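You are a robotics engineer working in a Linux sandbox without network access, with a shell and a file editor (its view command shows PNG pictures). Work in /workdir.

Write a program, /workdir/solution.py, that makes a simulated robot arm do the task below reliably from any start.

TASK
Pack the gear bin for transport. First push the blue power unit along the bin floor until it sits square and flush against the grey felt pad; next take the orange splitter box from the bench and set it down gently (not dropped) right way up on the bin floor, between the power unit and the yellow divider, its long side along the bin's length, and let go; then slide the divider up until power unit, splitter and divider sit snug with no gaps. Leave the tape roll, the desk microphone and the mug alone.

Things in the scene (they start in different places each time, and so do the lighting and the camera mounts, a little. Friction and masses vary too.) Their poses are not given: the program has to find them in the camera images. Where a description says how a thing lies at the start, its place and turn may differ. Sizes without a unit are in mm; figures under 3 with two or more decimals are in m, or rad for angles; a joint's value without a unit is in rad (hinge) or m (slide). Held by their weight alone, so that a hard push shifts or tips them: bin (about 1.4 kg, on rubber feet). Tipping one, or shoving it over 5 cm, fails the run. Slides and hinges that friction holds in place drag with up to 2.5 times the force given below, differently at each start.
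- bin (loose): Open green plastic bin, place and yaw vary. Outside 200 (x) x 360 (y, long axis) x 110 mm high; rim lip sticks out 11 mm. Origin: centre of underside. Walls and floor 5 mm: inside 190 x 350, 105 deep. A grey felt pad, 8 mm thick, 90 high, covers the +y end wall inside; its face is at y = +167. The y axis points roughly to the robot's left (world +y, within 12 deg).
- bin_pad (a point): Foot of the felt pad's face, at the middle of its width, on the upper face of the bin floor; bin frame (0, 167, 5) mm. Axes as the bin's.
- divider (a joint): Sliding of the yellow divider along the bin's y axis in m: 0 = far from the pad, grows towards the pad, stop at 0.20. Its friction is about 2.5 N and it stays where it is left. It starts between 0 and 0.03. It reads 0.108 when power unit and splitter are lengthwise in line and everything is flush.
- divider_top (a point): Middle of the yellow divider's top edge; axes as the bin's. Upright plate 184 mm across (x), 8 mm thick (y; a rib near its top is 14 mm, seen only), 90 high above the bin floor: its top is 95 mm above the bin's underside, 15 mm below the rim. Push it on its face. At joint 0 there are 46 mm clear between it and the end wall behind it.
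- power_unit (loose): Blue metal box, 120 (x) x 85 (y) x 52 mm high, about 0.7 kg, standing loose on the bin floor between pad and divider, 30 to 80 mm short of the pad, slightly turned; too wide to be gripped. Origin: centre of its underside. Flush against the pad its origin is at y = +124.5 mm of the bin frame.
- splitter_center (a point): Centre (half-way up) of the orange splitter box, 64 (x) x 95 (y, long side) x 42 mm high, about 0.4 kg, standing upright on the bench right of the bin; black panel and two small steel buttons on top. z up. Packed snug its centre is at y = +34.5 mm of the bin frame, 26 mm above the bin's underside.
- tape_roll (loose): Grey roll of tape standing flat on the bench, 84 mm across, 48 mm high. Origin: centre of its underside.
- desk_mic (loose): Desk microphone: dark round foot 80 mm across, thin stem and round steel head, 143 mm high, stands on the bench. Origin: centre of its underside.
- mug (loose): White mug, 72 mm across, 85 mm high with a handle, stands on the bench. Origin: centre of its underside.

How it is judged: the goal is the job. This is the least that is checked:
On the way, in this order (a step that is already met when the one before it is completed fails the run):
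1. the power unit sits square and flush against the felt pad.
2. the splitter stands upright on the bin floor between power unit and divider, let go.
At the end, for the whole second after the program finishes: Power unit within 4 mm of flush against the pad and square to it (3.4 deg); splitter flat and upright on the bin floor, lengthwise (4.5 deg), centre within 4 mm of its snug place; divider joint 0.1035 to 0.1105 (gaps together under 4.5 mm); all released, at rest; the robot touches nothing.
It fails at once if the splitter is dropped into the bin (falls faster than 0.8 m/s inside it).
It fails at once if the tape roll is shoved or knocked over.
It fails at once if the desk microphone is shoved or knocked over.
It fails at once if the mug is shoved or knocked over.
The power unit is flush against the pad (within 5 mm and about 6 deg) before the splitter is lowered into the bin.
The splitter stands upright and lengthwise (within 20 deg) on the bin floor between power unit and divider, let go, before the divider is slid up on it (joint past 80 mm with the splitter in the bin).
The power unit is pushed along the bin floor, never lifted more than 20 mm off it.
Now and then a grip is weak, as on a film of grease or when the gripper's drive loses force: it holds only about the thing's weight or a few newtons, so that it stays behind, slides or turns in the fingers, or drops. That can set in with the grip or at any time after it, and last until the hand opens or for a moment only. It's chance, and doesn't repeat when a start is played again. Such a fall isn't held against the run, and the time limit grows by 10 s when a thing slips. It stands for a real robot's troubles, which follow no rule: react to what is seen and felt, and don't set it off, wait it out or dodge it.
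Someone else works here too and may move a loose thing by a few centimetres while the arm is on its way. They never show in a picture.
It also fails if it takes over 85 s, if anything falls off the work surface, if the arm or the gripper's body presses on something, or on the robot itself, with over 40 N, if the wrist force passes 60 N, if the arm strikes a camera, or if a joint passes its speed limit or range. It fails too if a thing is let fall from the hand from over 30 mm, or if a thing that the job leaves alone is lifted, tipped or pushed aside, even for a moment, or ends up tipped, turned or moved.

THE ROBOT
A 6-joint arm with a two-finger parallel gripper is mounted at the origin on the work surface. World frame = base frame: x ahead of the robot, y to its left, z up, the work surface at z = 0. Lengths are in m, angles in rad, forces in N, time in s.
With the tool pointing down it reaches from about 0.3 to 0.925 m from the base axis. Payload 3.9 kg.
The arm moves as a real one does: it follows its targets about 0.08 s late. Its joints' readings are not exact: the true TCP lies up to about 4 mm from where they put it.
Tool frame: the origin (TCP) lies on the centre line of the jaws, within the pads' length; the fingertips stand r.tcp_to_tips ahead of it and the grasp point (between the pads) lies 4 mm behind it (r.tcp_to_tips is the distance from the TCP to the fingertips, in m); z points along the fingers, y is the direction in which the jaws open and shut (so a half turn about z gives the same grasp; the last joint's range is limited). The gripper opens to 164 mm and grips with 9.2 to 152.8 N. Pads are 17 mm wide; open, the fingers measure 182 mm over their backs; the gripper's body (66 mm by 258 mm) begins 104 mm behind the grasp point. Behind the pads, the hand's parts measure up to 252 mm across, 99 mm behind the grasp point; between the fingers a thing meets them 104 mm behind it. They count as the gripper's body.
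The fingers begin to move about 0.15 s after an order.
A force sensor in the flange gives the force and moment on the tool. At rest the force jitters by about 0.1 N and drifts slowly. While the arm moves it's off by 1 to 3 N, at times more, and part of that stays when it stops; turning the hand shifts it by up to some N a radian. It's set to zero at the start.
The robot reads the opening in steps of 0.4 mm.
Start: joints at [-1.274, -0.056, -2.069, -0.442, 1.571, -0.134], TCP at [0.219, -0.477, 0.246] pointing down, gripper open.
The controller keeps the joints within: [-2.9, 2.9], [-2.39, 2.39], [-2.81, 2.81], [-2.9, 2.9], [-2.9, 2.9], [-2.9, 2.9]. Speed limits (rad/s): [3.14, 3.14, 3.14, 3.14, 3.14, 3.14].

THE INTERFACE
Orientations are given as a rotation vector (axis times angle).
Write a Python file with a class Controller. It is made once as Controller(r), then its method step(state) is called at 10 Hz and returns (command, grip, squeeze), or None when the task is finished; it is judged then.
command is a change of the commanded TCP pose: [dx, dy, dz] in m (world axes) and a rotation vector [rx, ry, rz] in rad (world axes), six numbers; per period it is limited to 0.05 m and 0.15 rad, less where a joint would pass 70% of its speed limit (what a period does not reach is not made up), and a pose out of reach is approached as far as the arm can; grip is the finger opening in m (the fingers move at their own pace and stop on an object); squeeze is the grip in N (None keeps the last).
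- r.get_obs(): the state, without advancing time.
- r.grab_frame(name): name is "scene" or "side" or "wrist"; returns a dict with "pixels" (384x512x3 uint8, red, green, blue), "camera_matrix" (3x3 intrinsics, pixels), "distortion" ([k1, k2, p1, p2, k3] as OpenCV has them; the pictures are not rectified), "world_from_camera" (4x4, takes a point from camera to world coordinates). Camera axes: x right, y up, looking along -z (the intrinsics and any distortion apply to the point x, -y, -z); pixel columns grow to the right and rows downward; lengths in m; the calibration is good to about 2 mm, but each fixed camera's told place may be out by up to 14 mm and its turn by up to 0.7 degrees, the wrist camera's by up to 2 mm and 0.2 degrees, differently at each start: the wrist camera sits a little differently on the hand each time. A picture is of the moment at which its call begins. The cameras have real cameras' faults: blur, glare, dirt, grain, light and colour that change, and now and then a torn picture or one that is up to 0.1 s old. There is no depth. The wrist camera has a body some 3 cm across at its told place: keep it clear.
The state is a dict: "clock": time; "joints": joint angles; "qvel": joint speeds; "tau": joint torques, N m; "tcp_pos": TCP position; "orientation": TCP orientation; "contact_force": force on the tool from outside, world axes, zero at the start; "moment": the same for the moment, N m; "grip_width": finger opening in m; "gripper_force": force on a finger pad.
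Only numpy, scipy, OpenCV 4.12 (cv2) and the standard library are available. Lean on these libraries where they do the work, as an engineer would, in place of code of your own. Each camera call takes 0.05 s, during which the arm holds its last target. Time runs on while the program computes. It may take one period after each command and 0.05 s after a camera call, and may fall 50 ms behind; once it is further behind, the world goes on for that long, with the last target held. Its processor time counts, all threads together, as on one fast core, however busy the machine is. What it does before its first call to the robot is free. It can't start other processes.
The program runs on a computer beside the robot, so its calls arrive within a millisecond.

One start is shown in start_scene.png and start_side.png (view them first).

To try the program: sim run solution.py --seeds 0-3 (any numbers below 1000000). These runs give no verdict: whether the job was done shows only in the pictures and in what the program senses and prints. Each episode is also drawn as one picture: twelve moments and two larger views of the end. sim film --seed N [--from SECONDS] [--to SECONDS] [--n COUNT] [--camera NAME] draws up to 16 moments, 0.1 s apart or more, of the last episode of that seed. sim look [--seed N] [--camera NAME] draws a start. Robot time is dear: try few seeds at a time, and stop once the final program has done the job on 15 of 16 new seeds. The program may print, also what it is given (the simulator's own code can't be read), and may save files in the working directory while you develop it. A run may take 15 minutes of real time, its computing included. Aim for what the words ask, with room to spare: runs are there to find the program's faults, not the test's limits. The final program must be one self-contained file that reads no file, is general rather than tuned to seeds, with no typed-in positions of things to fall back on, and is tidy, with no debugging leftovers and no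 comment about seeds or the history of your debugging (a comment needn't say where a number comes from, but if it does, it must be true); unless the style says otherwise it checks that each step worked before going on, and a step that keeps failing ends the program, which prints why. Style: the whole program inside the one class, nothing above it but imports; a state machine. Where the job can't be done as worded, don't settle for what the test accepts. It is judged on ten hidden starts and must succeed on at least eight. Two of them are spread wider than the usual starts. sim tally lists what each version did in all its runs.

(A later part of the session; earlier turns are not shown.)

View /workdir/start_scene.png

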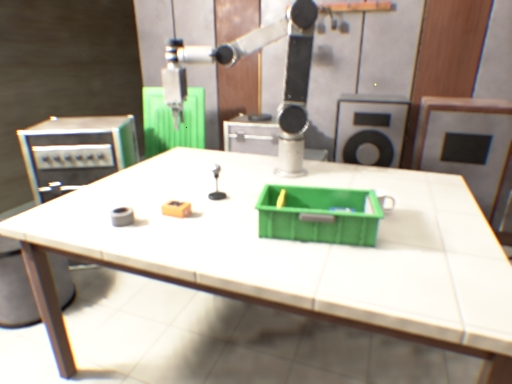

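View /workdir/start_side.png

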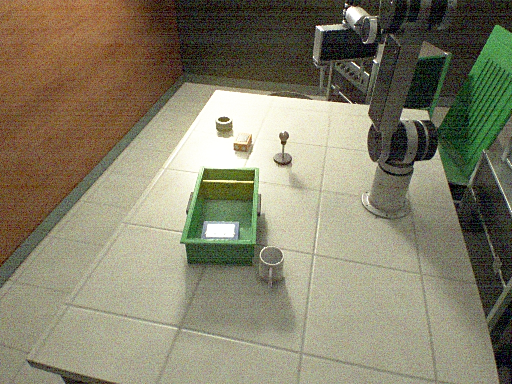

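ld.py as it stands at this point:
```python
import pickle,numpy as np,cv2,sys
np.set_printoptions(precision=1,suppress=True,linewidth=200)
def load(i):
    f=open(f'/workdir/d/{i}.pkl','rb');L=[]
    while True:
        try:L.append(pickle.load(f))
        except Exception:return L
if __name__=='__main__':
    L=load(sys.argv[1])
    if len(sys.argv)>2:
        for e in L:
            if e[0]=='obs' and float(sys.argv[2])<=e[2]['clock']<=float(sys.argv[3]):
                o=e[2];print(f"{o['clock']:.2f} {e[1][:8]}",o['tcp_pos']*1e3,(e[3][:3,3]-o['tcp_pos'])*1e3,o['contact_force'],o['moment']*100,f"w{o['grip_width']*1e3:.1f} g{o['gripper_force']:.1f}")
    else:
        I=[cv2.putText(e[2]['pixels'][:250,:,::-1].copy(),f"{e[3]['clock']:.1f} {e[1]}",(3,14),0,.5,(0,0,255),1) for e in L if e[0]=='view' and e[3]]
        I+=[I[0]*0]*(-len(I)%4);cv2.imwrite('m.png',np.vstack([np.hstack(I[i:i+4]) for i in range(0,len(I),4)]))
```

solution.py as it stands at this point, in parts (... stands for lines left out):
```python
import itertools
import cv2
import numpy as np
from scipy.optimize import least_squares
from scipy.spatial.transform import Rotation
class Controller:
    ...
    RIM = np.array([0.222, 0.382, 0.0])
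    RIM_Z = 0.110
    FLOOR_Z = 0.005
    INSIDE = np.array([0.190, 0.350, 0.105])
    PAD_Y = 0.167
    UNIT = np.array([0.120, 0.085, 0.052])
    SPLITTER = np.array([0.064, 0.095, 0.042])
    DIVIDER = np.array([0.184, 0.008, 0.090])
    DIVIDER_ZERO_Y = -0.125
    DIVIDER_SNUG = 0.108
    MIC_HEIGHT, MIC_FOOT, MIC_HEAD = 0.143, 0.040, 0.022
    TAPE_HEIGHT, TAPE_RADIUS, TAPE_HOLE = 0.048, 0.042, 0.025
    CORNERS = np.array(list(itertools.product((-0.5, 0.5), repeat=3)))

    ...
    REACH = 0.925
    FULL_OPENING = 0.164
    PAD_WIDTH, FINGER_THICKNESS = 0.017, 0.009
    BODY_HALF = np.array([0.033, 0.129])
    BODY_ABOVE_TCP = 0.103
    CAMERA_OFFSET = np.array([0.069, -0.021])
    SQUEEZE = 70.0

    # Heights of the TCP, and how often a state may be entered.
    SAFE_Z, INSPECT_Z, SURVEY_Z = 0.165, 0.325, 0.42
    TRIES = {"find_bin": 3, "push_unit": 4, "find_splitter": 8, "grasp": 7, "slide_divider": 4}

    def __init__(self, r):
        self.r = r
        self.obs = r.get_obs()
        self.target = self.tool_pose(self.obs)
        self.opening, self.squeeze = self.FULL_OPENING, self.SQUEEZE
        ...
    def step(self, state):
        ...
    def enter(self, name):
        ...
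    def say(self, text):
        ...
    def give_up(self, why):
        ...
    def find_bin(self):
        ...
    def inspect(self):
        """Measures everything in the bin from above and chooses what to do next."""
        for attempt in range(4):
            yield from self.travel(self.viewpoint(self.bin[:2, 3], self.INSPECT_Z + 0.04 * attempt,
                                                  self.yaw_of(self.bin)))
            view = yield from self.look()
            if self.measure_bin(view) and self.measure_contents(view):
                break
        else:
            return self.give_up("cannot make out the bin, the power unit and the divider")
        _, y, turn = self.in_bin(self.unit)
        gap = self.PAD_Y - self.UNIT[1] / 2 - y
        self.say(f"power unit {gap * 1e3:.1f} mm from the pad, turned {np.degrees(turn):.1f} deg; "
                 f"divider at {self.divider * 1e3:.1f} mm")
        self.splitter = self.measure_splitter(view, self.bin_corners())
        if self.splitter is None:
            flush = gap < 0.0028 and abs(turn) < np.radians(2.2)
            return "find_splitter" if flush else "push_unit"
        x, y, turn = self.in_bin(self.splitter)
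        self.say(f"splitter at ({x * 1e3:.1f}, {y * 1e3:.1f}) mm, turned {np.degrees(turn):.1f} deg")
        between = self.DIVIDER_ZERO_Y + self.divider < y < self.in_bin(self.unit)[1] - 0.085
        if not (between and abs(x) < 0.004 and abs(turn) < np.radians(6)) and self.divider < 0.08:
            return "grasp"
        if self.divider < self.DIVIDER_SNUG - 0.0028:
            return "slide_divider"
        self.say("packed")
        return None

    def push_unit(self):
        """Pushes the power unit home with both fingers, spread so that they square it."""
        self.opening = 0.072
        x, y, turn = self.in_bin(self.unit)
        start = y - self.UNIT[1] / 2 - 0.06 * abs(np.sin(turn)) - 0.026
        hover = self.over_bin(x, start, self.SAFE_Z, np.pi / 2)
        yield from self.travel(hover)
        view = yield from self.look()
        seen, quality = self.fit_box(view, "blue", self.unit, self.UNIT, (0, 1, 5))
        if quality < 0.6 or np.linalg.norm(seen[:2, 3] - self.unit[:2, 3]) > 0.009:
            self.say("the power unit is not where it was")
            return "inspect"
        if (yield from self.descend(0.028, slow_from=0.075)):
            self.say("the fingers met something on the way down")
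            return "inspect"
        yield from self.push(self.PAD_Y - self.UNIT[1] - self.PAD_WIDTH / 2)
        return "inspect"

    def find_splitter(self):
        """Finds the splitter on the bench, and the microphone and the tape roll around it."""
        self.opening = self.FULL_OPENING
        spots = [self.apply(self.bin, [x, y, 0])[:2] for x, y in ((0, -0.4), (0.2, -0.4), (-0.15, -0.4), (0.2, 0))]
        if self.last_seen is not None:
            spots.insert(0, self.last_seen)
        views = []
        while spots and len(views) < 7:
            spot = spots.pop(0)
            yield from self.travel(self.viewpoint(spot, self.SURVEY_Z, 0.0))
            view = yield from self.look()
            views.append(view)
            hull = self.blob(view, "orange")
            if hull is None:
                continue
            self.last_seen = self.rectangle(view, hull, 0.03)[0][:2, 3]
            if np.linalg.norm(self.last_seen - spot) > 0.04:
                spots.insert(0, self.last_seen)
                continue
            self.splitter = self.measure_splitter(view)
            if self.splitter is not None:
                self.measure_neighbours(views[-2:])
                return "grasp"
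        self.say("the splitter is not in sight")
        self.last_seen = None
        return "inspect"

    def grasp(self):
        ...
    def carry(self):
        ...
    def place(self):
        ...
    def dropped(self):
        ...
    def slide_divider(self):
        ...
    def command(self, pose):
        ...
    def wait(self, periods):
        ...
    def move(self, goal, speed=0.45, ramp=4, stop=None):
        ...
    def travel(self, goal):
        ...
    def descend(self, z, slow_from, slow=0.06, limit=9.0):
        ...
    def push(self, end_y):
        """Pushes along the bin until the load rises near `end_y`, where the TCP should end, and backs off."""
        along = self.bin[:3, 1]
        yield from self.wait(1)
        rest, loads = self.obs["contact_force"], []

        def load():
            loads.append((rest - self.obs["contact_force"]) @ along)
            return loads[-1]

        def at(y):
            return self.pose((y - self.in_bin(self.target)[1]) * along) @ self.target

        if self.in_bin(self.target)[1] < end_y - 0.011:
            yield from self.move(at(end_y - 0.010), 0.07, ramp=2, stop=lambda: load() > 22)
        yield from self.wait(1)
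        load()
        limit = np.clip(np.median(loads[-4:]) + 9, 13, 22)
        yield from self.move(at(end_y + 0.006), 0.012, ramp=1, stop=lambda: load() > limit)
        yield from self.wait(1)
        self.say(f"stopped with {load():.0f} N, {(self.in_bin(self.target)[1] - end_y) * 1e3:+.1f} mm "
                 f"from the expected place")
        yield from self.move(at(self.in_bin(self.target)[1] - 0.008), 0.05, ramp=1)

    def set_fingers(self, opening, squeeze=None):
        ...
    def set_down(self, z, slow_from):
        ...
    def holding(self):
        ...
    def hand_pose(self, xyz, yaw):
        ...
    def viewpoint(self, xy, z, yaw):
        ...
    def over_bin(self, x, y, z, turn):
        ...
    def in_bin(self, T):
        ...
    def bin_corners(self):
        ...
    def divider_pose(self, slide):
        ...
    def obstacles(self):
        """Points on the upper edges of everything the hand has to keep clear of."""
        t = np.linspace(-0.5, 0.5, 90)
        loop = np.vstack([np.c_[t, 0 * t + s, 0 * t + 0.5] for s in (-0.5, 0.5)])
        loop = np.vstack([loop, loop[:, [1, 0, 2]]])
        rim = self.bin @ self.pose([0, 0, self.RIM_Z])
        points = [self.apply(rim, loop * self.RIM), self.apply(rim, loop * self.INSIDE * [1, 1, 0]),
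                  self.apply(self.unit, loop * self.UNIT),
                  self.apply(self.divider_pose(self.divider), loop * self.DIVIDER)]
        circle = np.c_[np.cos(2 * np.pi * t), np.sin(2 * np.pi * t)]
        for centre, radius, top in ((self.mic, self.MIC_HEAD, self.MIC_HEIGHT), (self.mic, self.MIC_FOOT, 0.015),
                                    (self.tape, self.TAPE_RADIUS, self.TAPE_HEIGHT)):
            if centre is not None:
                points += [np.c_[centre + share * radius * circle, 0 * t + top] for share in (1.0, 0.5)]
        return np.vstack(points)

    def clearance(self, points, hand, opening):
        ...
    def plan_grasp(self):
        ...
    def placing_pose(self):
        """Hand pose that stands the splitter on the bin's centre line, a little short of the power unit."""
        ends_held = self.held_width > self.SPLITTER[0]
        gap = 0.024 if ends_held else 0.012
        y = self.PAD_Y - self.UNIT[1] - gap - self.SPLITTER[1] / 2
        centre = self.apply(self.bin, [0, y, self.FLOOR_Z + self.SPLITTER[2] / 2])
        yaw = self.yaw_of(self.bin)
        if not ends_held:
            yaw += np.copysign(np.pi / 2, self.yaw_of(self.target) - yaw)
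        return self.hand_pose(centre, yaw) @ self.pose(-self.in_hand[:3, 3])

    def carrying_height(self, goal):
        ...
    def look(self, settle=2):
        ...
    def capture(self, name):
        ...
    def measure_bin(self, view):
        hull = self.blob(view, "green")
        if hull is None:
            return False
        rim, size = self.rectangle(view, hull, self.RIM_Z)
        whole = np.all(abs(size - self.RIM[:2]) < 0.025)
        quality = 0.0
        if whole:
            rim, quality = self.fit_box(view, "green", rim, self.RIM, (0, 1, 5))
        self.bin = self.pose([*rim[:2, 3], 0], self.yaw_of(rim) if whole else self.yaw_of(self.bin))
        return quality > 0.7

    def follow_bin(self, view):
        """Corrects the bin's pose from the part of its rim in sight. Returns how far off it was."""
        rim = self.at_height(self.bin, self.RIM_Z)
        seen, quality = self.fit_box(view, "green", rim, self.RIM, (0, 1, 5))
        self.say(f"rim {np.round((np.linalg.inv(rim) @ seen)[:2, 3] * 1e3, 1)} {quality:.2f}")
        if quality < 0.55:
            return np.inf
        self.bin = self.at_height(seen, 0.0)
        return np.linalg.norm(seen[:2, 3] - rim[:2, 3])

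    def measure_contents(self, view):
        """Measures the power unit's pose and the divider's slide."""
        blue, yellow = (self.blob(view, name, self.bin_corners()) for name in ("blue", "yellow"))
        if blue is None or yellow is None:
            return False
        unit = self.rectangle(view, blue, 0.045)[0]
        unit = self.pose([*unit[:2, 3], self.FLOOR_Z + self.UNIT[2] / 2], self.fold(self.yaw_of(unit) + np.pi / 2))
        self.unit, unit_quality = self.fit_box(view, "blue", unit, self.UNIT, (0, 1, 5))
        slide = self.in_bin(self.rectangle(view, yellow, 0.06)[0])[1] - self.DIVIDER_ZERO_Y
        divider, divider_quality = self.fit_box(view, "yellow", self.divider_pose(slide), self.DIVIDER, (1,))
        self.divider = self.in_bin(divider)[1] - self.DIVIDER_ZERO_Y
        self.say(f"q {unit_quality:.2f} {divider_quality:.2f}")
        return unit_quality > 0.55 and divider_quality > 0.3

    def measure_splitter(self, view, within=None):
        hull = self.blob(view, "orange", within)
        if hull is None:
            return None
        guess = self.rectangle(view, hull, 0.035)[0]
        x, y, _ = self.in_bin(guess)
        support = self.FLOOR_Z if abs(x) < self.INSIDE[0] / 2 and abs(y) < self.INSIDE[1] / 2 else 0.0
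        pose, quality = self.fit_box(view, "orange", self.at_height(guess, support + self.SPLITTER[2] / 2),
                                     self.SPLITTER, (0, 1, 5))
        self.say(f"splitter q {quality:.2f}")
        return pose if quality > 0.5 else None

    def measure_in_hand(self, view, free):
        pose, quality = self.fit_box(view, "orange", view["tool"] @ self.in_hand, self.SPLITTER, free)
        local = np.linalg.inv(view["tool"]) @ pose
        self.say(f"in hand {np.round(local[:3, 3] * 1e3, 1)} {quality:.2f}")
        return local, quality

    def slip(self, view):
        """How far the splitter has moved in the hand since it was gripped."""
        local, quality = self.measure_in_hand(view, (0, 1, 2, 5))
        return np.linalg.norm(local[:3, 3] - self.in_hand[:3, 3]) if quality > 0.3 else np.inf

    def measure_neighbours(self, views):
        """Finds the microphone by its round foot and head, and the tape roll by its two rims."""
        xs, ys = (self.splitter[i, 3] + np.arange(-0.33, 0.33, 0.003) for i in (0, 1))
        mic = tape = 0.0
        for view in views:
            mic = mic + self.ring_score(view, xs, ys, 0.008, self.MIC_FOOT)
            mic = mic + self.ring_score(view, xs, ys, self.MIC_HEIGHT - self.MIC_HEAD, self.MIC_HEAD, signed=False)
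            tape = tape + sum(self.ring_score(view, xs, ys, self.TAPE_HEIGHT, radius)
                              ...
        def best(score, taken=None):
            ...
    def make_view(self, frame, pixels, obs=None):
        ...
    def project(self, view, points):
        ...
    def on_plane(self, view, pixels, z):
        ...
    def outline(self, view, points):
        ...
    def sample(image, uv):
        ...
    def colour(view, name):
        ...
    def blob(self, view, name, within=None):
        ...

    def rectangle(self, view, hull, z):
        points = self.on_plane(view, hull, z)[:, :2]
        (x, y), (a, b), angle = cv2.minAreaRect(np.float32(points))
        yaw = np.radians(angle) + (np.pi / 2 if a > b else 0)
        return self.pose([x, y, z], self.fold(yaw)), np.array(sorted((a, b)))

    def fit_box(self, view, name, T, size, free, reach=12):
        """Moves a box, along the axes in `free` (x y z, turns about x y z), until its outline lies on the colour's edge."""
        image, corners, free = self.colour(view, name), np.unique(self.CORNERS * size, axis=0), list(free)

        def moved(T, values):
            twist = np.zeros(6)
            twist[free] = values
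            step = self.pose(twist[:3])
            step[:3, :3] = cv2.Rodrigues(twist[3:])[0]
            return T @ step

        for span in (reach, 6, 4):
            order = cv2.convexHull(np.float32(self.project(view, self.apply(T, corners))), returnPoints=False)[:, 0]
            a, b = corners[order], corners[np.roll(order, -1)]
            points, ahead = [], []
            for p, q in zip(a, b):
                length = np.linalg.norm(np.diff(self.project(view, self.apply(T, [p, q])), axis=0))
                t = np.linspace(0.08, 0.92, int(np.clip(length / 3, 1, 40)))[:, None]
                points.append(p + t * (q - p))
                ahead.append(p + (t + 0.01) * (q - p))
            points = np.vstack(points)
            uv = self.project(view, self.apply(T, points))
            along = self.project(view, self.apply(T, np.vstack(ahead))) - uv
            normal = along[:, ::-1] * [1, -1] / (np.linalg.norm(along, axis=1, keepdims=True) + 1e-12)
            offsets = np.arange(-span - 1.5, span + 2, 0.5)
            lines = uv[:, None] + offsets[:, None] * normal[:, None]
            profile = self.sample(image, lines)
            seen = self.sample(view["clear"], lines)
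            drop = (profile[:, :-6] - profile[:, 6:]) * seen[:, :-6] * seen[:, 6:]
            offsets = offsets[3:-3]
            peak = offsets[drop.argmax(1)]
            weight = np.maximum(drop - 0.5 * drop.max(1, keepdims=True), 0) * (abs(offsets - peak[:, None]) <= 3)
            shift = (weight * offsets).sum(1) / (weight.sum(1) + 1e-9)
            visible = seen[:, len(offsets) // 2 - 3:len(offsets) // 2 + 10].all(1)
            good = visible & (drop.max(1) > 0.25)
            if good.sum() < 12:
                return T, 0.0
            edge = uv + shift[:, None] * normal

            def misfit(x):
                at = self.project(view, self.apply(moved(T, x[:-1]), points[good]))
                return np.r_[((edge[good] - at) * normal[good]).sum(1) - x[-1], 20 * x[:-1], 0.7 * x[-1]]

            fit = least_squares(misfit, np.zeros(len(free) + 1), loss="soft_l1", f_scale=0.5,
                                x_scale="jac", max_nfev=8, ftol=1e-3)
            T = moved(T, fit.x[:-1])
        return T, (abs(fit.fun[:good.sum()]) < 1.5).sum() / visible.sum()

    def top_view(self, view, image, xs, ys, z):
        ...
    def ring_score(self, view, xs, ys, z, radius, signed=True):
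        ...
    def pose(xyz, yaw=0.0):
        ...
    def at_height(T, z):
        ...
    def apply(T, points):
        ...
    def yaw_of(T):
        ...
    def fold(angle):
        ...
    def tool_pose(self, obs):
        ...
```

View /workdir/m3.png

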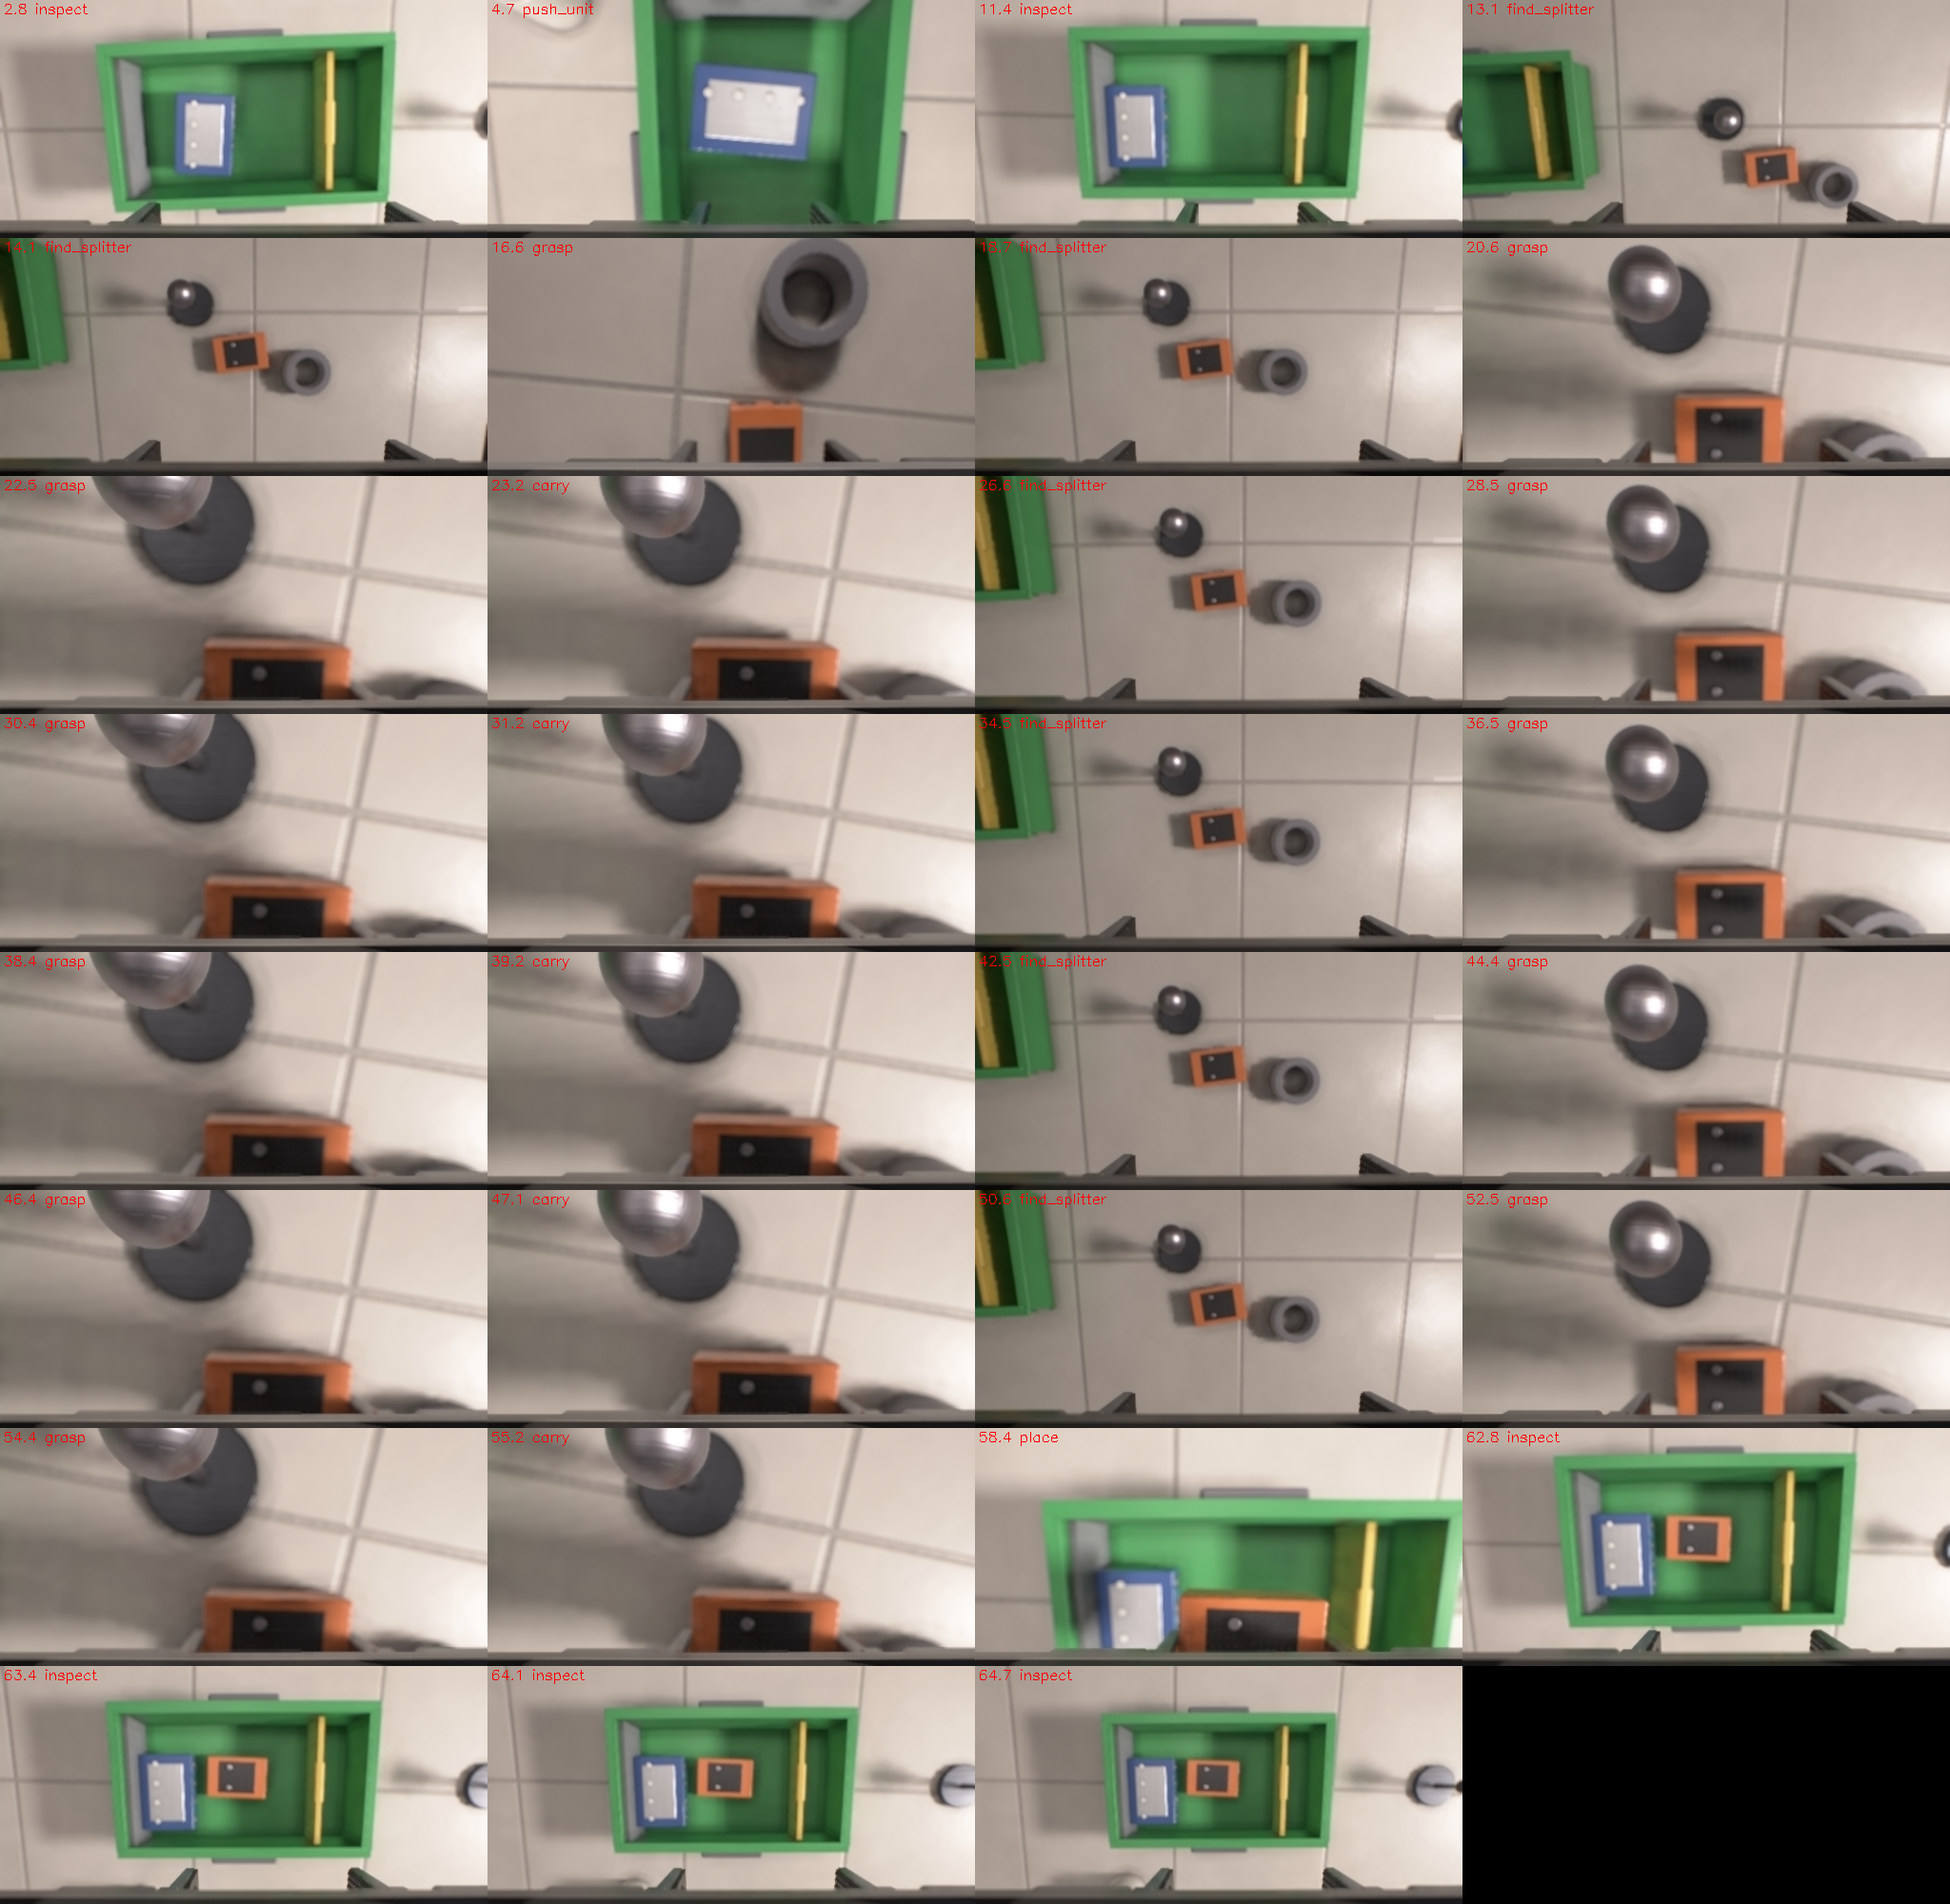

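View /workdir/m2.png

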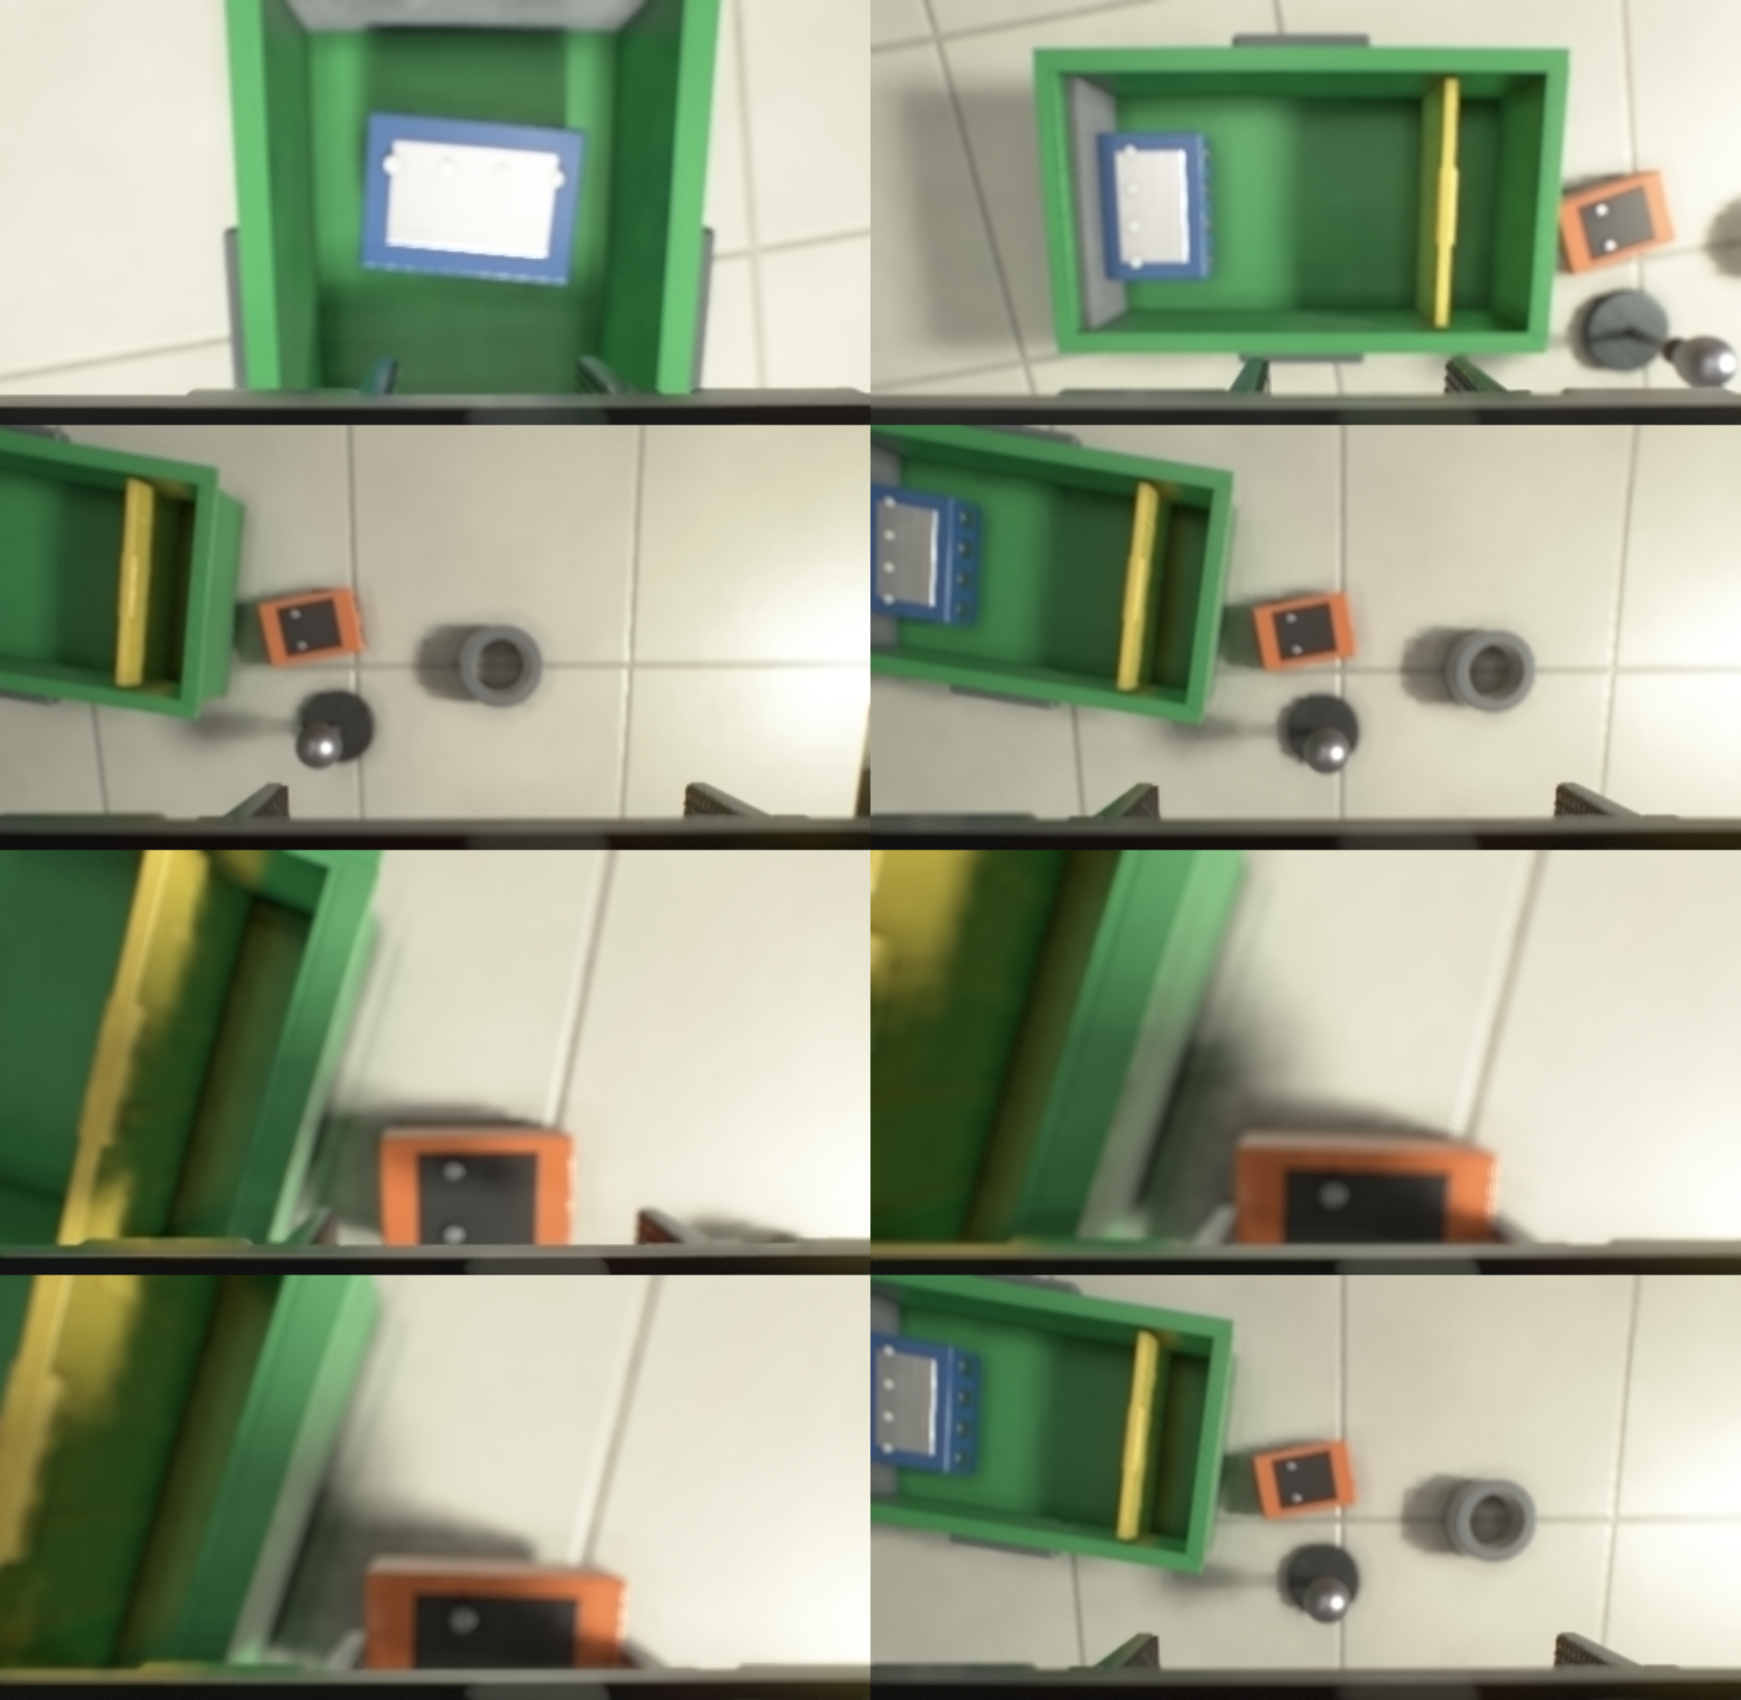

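```bash
cd /workdir; cat > t3.py <<'E'
from ld import *
from solution import Controller
c=Controller.__new__(Controller)
ims=[]
for rid in('r8171042896','r8171043686'):
  V=[e for e in load(rid) if e[0]=='view' and e[3]]
  for e in V[3:12]+V[-5:-2]:
    v=c.make_view(e[2],e[2]['pixels'],e[3]);h=c.blob(v,'orange')
    if h is None or e[3]['tcp_pos'][2]<.3: continue
    T=c.at_height(c.rectangle(v,h,.035)[0],.021+(.005 if e[1]=='inspect' else 0));T,q=c.fit_box(v,'orange',T,c.SPLITTER,(0,1,5))
    a=np.arange(-.06,.06,.00025);g=np.stack([*np.meshgrid(a,a,indexing='ij'),np.full((480,480),.021)],-1)
    im=c.sample(v['rgb'],c.project(v,c.apply(T,g)));ims.append(np.uint8(np.clip(im[:,:,::-1],0,255)))
    o=im[:,:,0]-im[:,:,1]
    out=[]
    for p in(o[:,230:290].mean(1),o[200:280].mean(0)):
        d=np.gradient(cv2.GaussianBlur(p[:,None],(0,0),3)[:,0])
        out+=[a[d[:240].argmax()],a[d[:240].argmin()],a[240+d[240:].argmax()],a[240+d[240:].argmin()]]
    print(np.array(out)*1e3,q)
cv2.imwrite('m.png',np.vstack([np.hstack(ims[:4]),np.hstack(ims[-4:])]))
E
python3 t3.py
```

View /workdir/m.png

```text
[-33.2 -20.2  22.3  36.  -47.  -29.2  28.8  48.8] 0.8275862068965517
[-33.5 -21.2  21.3  34.  -48.7 -31.   27.3  46.8] 0.9
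[-34.  -21.5  21.3  34.  -48.7 -30.2  28.5  47.5] 1.0
[-33.5 -21.5  21.5  33.8 -48.7 -31.   27.8  47. ] 0.95
[-33.5 -22.2  23.   33.8 -49.  -29.2  29.   48.5] 0.958904109589041
[-33.7 -22.   22.5  33.8 -49.  -29.2  29.   48.5] 0.9852941176470589
[-33.5 -22.2  21.8  33.3 -51.5 -30.2  28.   46.5] 0.9836065573770492
[-34.  -22.5  21.5  33.3 -48.5 -30.2  28.3  46.8] 1.0
[-33.7 -22.2  21.8  33.3 -48.5 -30.5  28.   46.8] 1.0
[-34.  -22.5  21.5  33.  -48.5 -30.5  28.   46.8] 1.0
```

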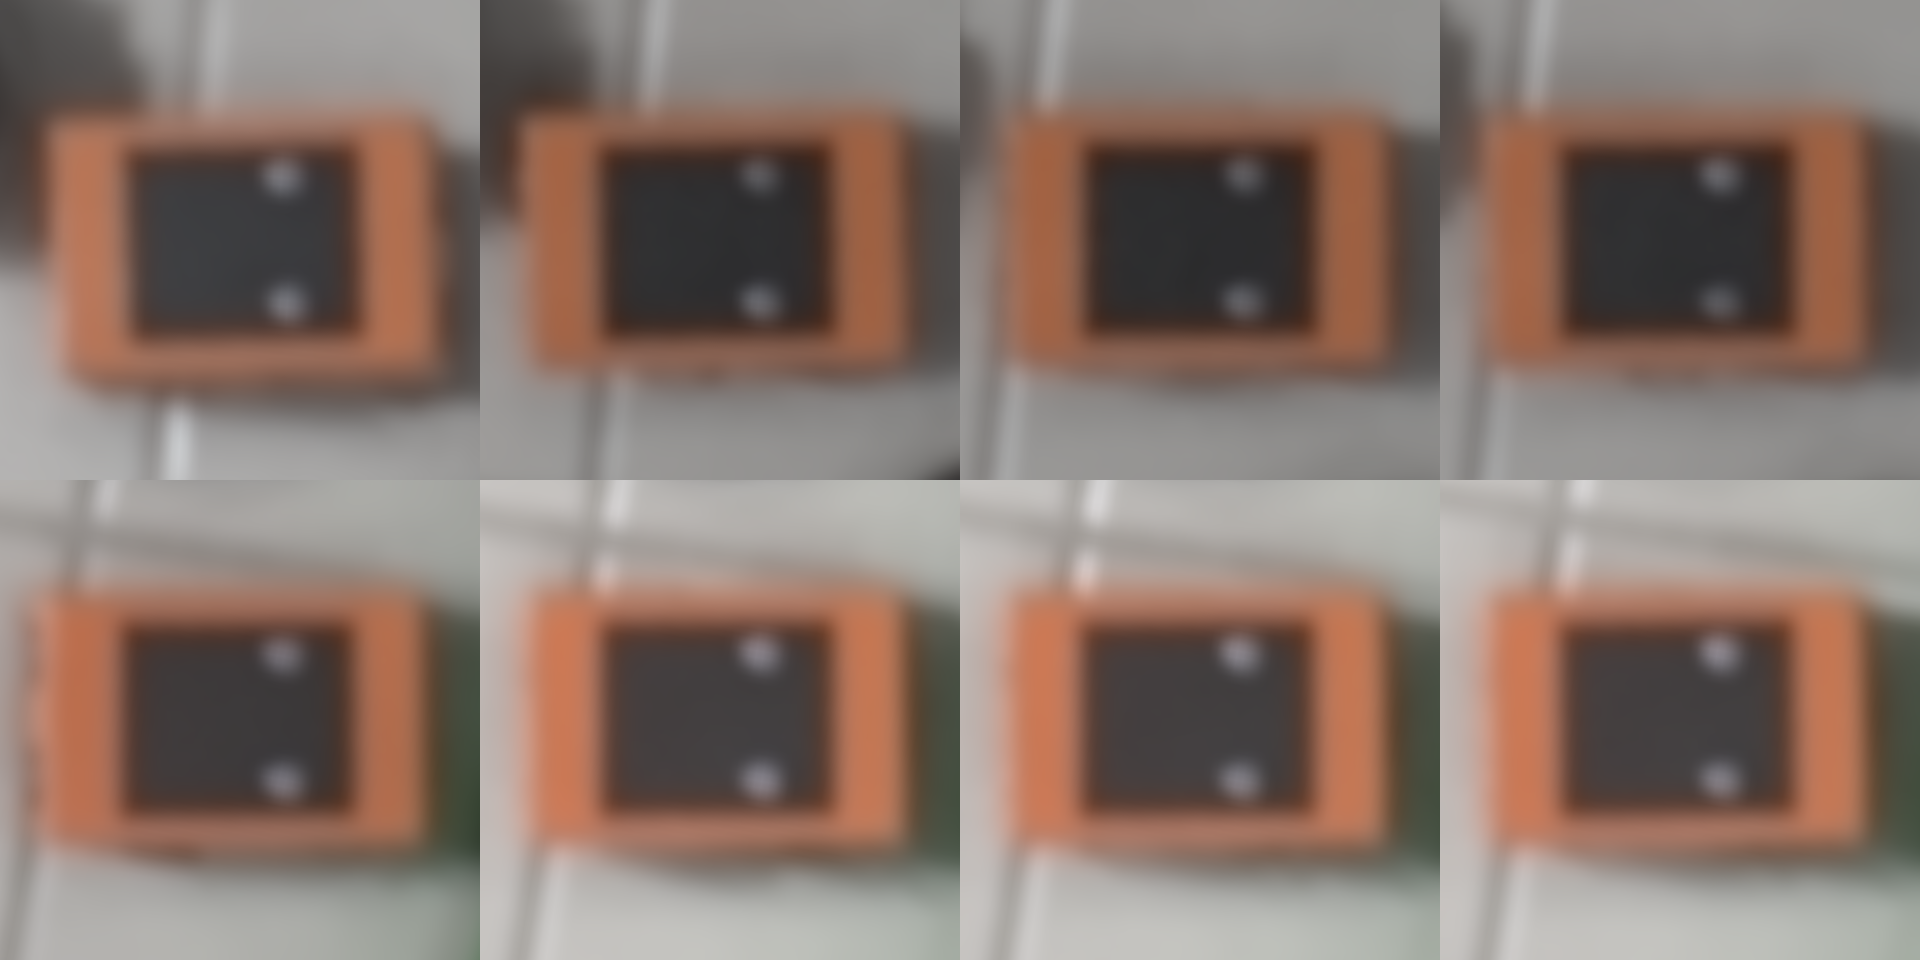

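```bash
cd /workdir; python3 - <<'E'
s=open('solution.py').read()
def rep(a,b,n=1):
    global s
    assert s.count(a)>=1,a
    s=s.replace(a,b)
def fn(name,new):
    global s
    i=s.index('    def '+name+'(')
    import re
    m=re.search(r'\n\n    (def |@|# ---)',s[i:])
    s=s[:i]+new.strip('\n')+s[i+m.start():]
rep("    DIVIDER = np","    PANEL = np.array([0.047, 0.058, 0.0])\n    DIVIDER = np")
rep("def fit_box(self, view, name, T, size, free, reach=12):","def fit_box(self, view, image, T, size, free=(0, 1, 5), reach=12):")
rep("image, corners, free = self.colour(view, name), np.unique(self.CORNERS * size, axis=0), list(free)","corners, free = np.unique(self.CORNERS * size, axis=0), list(free)")
import re
s=re.sub(r'fit_box\(view, "(\w+)"',r'fit_box(view, self.colour(view, "\1")',s)
rep("self.UNIT, (0, 1, 5))","self.UNIT)");rep("self.RIM, (0, 1, 5))","self.RIM)")
rep('self.fit_box(view, self.colour(view, "orange"), self.splitter, self.SPLITTER, (0, 1, 5))','self.fit_panel(view, self.splitter)')
fn('measure_contents','''
    def measure_contents(self, view):
        """Measures the power unit's pose, and the divider's slide from the back edge of its top."""
        blue = self.blob(view, "blue", self.bin_corners())
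        if blue is None:
            return False
        unit = self.rectangle(view, blue, 0.045)[0]
        unit = self.pose([*unit[:2, 3], self.FLOOR_Z + self.UNIT[2] / 2], self.fold(self.yaw_of(unit) + np.pi / 2))
        self.unit, quality = self.fit_box(view, self.colour(view, "blue"), unit, self.UNIT)

        xs, ys = np.r_[-0.085:-0.04:0.003, 0.04:0.085:0.003], np.arange(-0.145, 0.085, 0.0005)
        grid = np.stack(np.meshgrid(xs, ys, [self.FLOOR_Z + self.DIVIDER[2]], indexing="ij"), -1)[:, :, 0]
        uv = self.project(view, self.apply(self.bin, grid))
        red = np.median(self.sample(view["rgb"], uv)[..., 0], axis=0)
        yellow = np.median(self.sample(self.colour(view, "yellow"), uv), axis=0)
        top = np.argmax(red * yellow > 0.6 * (red * yellow).max())
        near = slice(max(top - 16, 0), top + 10)
        rise = np.gradient(red)[near]
        rise = np.maximum(rise - 0.5 * rise.max(), 1e-9)
        self.divider = rise @ ys[near] / rise.sum() + self.DIVIDER[1] / 2 - self.DIVIDER_ZERO_Y
        self.say(f"q {quality:.2f} {yellow.max():.2f}")
        return quality > 0.55 and yellow.max() > 0.5
''')
fn('measure_splitter','''
    def measure_splitter(self, view, within=None):
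        hull = self.blob(view, "orange", within)
        if hull is None:
            return None
        guess = self.rectangle(view, hull, 0.035)[0]
        x, y, _ = self.in_bin(guess)
        support = self.FLOOR_Z if abs(x) < self.INSIDE[0] / 2 and abs(y) < self.INSIDE[1] / 2 else 0.0
        guess = self.at_height(guess, support + self.SPLITTER[2] / 2)
        pose, q0 = self.fit_box(view, self.colour(view, "orange"), guess, self.SPLITTER)
        pose, quality = self.fit_panel(view, pose, reach=5)
        self.say(f"splitter q {q0:.2f} {quality:.2f}")
        return pose if quality > 0.6 else None

    def fit_panel(self, view, T, free=(0, 1, 5), reach=10):
        """Refines the splitter's pose on the edges of the black panel on its top."""
        warmth = 2 * view["rgb"][..., 0] - view["rgb"][..., 2]
        top = self.pose([0, 0, self.SPLITTER[2] / 2])
        face = self.outline(view, self.apply(T @ top, self.CORNERS * self.SPLITTER * [1, 1, 0]))
        values = warmth[cv2.fillConvexPoly(np.zeros_like(view["clear"]), face, 1) & view["clear"] > 0]
        if len(values) < 100:
            return T, 0.0
        image = warmth * np.float32(-1.5 / max(np.percentile(values, 90), 30))
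        panel, quality = self.fit_box(view, image, T @ top, self.PANEL, free, reach)
        return panel @ np.linalg.inv(top), quality
''')
rep('''self.fit_box(view, self.colour(view, "orange"), view["tool"] @ self.in_hand, self.SPLITTER, free)''','self.fit_panel(view, view["tool"] @ self.in_hand, free)')
rep('''end_y - 0.011:''','end_y - 0.008:');rep("at(end_y - 0.010), 0.07","at(end_y - 0.007), 0.08")
rep("limit = np.clip(np.median(loads[-4:]) + 9, 13, 22)","limit = max(loads[-4:]) + 5.0")
rep("at(end_y + 0.006)","at(end_y + 0.005)")
rep("else 0.012\n","else 0.014\n")
open('solution.py','w').write(s)
E
cat > t4.py <<'E'
from ld import *
from solution import Controller
c=Controller.__new__(Controller);c.state='';c.obs={'clock':0}
for rid in sys.argv[1:]:
  for e in load(rid):
    if e[0]!='view' or not e[3]:continue
    vars(c).update(e[4]);c.obs=e[3];c.state=e[1]
    v=c.make_view(e[2],e[2]['pixels'],e[3])
    if e[1]=='inspect':
        c.measure_bin(v);c.measure_contents(v);print('div',c.divider*1e3);T=c.measure_splitter(v,c.bin_corners())
        if T is not None:print(np.array(c.in_bin(T))*[1e3,1e3,57.3])
    if e[1]=='find_splitter':T=c.measure_splitter(v);print(T[:2,3]*1e3,c.yaw_of(T)*57.3)
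    if e[1]=='grasp' and e[3]['gripper_force']<1:T,q=c.fit_panel(v,T);print('close',T[:2,3]*1e3,c.yaw_of(T)*57.3,q)
    elif e[1]=='grasp':H=c.measure_in_hand(v,(0,1,5))[0]
    elif e[1] in('carry','place'):c.in_hand=H;print('slip',c.slip(v)*1e3)
E
python3 t4.py r8171042896 r8171043686
```

```text
  2.8 s inspect: q 0.99 1.00
div 11.226101244980857
 11.4 s inspect: q 0.95 1.00
div 11.412625641421107
 13.1 s find_splitter: splitter q 0.83 1.00
[ 503.8 -301.1] 7.186079553842609
 14.1 s find_splitter: splitter q 0.90 1.00
[ 503.1 -300.8] 7.072861806159526
close [ 493.  -296.6] 7.023839352860068 0.40384615384615385
 18.7 s find_splitter: splitter q 1.00 1.00
[ 490.2 -279.3] 7.046369351091337
close [ 490.3 -278.9] 7.061523283939532 1.0
 22.5 s grasp: in hand [2.5 0.  1.4] 1.00
 23.2 s carry: in hand [ 4.5 -0.5 -4.3] 1.00
slip 6.085505393603694
 26.6 s find_splitter: splitter q 0.95 1.00
[ 491.2 -280.1] 7.117805335354727
close [ 491.2 -279.6] 7.12150975577611 1.0
 30.4 s grasp: in hand [2.5 0.1 1.4] 1.00
 31.2 s carry: in hand [ 4.5 -0.4 -4.2] 1.00
slip 5.955843069531392
 34.5 s find_splitter: splitter q 0.97 1.00
[ 492.2 -280.8] 7.0125227210106935
close [ 492.2 -280.3] 7.179390280168986 1.0
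 38.4 s grasp: in hand [2.2 0.1 1.4] 1.00
 39.2 s carry: in hand [ 4.2 -0.4 -4.2] 1.00
slip 5.968038939299194
 42.5 s find_splitter: splitter q 0.98 1.00
[ 493.3 -281.5] 7.120303689731874
close [ 493.2 -281. ] 7.163417211818095 1.0
 46.4 s grasp: in hand [2.4 0.1 1.4] 1.00
 47.1 s carry: in hand [ 4.4 -0.4 -4.2] 1.00
slip 5.916258132784151
 50.6 s find_splitter: splitter q 0.98 1.00
[ 493.9 -282.3] 9.129774579956129
close [ 493.9 -281.8] 9.044983879013493 1.0
 54.4 s grasp: in hand [3.2 0.1 1.4] 1.00
 55.2 s carry: in hand [ 5.1 -0.4 -4.1] 1.00
slip 5.875769832467363
 58.4 s place: in hand [ 5.2 -0.6 -4.5] 1.00
slip 6.255877662556972
 62.8 s inspect: q 0.93 1.00
div 11.33153301916609
 62.8 s inspect: splitter q 0.96 1.00
[ 7.7 11.2 -2.4]
 63.4 s inspect: q 0.96 1.00
div 11.409142894552692
 63.4 s inspect: splitter q 0.99 1.00
[ 7.7 11.2 -2.3]
 64.1 s inspect: q 0.99 1.00
div 11.652993568613837
 64.1 s inspect: splitter q 0.97 1.00
[ 7.6 11.3 -2.2]
 64.7 s inspect: q 0.97 1.00
div 11.631079273868709
 64.7 s inspect: splitter q 1.00 1.00
[ 7.5 11.5 -2.3]
  2.6 s inspect: q 1.00 1.00
div 11.971265593879538
 11.5 s inspect: q 0.99 1.00
div 12.371147995003037
 13.2 s find_splitter: splitter q 0.98 1.00
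[ 547.2 -187. ] 10.0649568163313
 14.2 s find_splitter: splitter q 1.00 1.00
[ 548.2 -186.6] 10.083239110259195
close [ 548.7 -185.5] 9.950393736707728 1.0
 18.1 s grasp: in hand [ 5.3 -0.   1.4] 1.00
 18.8 s carry: in hand [ 6.1 -0.3 -0.9] 0.98
slip 2.4887099838122206
 22.1 s find_splitter: splitter q 1.00 1.00
[ 549.1 -186.6] 10.08007765718869
close [ 549.7 -185.6] 9.96359055639237 1.0
 26.0 s grasp: in hand [ 5.3 -0.   1.4] 0.98
 26.8 s carry: in hand [ 6.2 -0.3 -1. ] 1.00
slip 2.58278931740477
 30.1 s find_splitter: splitter q 1.00 1.00
[ 550.1 -186.7] 10.149727391405579
close [ 550.6 -185.7] 10.02046327987772 1.0
 34.0 s grasp: in hand [ 5.2 -0.   1.4] 0.98
 34.7 s carry: in hand [ 6.  -0.3 -1. ] 0.98
slip 2.5842775360625794
 38.1 s find_splitter: splitter q 1.00 1.00
[ 551.2 -186.8] 10.168684814117556
close [ 551.7 -185.8] 10.081693990821721 1.0
 41.9 s grasp: in hand [5.1 0.  1.4] 0.98
 42.7 s carry: in hand [ 5.9 -0.2 -0.9] 0.98
slip 2.4714451724146347
 46.0 s find_splitter: splitter q 1.00 1.00
[ 552.1 -187. ] 10.128021029892373
close [ 552.7 -185.9] 10.088339453941806 1.0
 49.9 s grasp: in hand [ 4.7 -0.   1.4] 1.00
 50.7 s carry: in hand [ 5.5 -0.2 -0.9] 1.00
slip 2.485835318078914
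 54.0 s find_splitter: splitter q 1.00 1.00
[ 553.1 -187.1] 10.170104753435407
close [ 553.7 -186.1] 10.066346932547981 1.0
 57.9 s grasp: in hand [5.2 0.  1.4] 0.98
 58.7 s carry: in hand [ 6.  -0.2 -1. ] 0.98
slip 2.5486517475755166
 62.0 s find_splitter: splitter q 1.00 1.00
[ 554.1 -187.3] 10.162803709412833
close [ 554.7 -186.2] 10.067144827782329 1.0
 65.9 s grasp: in hand [5.2 0.  1.4] 1.00
 66.6 s carry: in hand [ 6.  -0.2 -0.8] 0.98
slip 2.373448082176135
 70.0 s find_splitter: splitter q 1.00 1.00
[ 555.1 -187.4] 10.18937549451878
```

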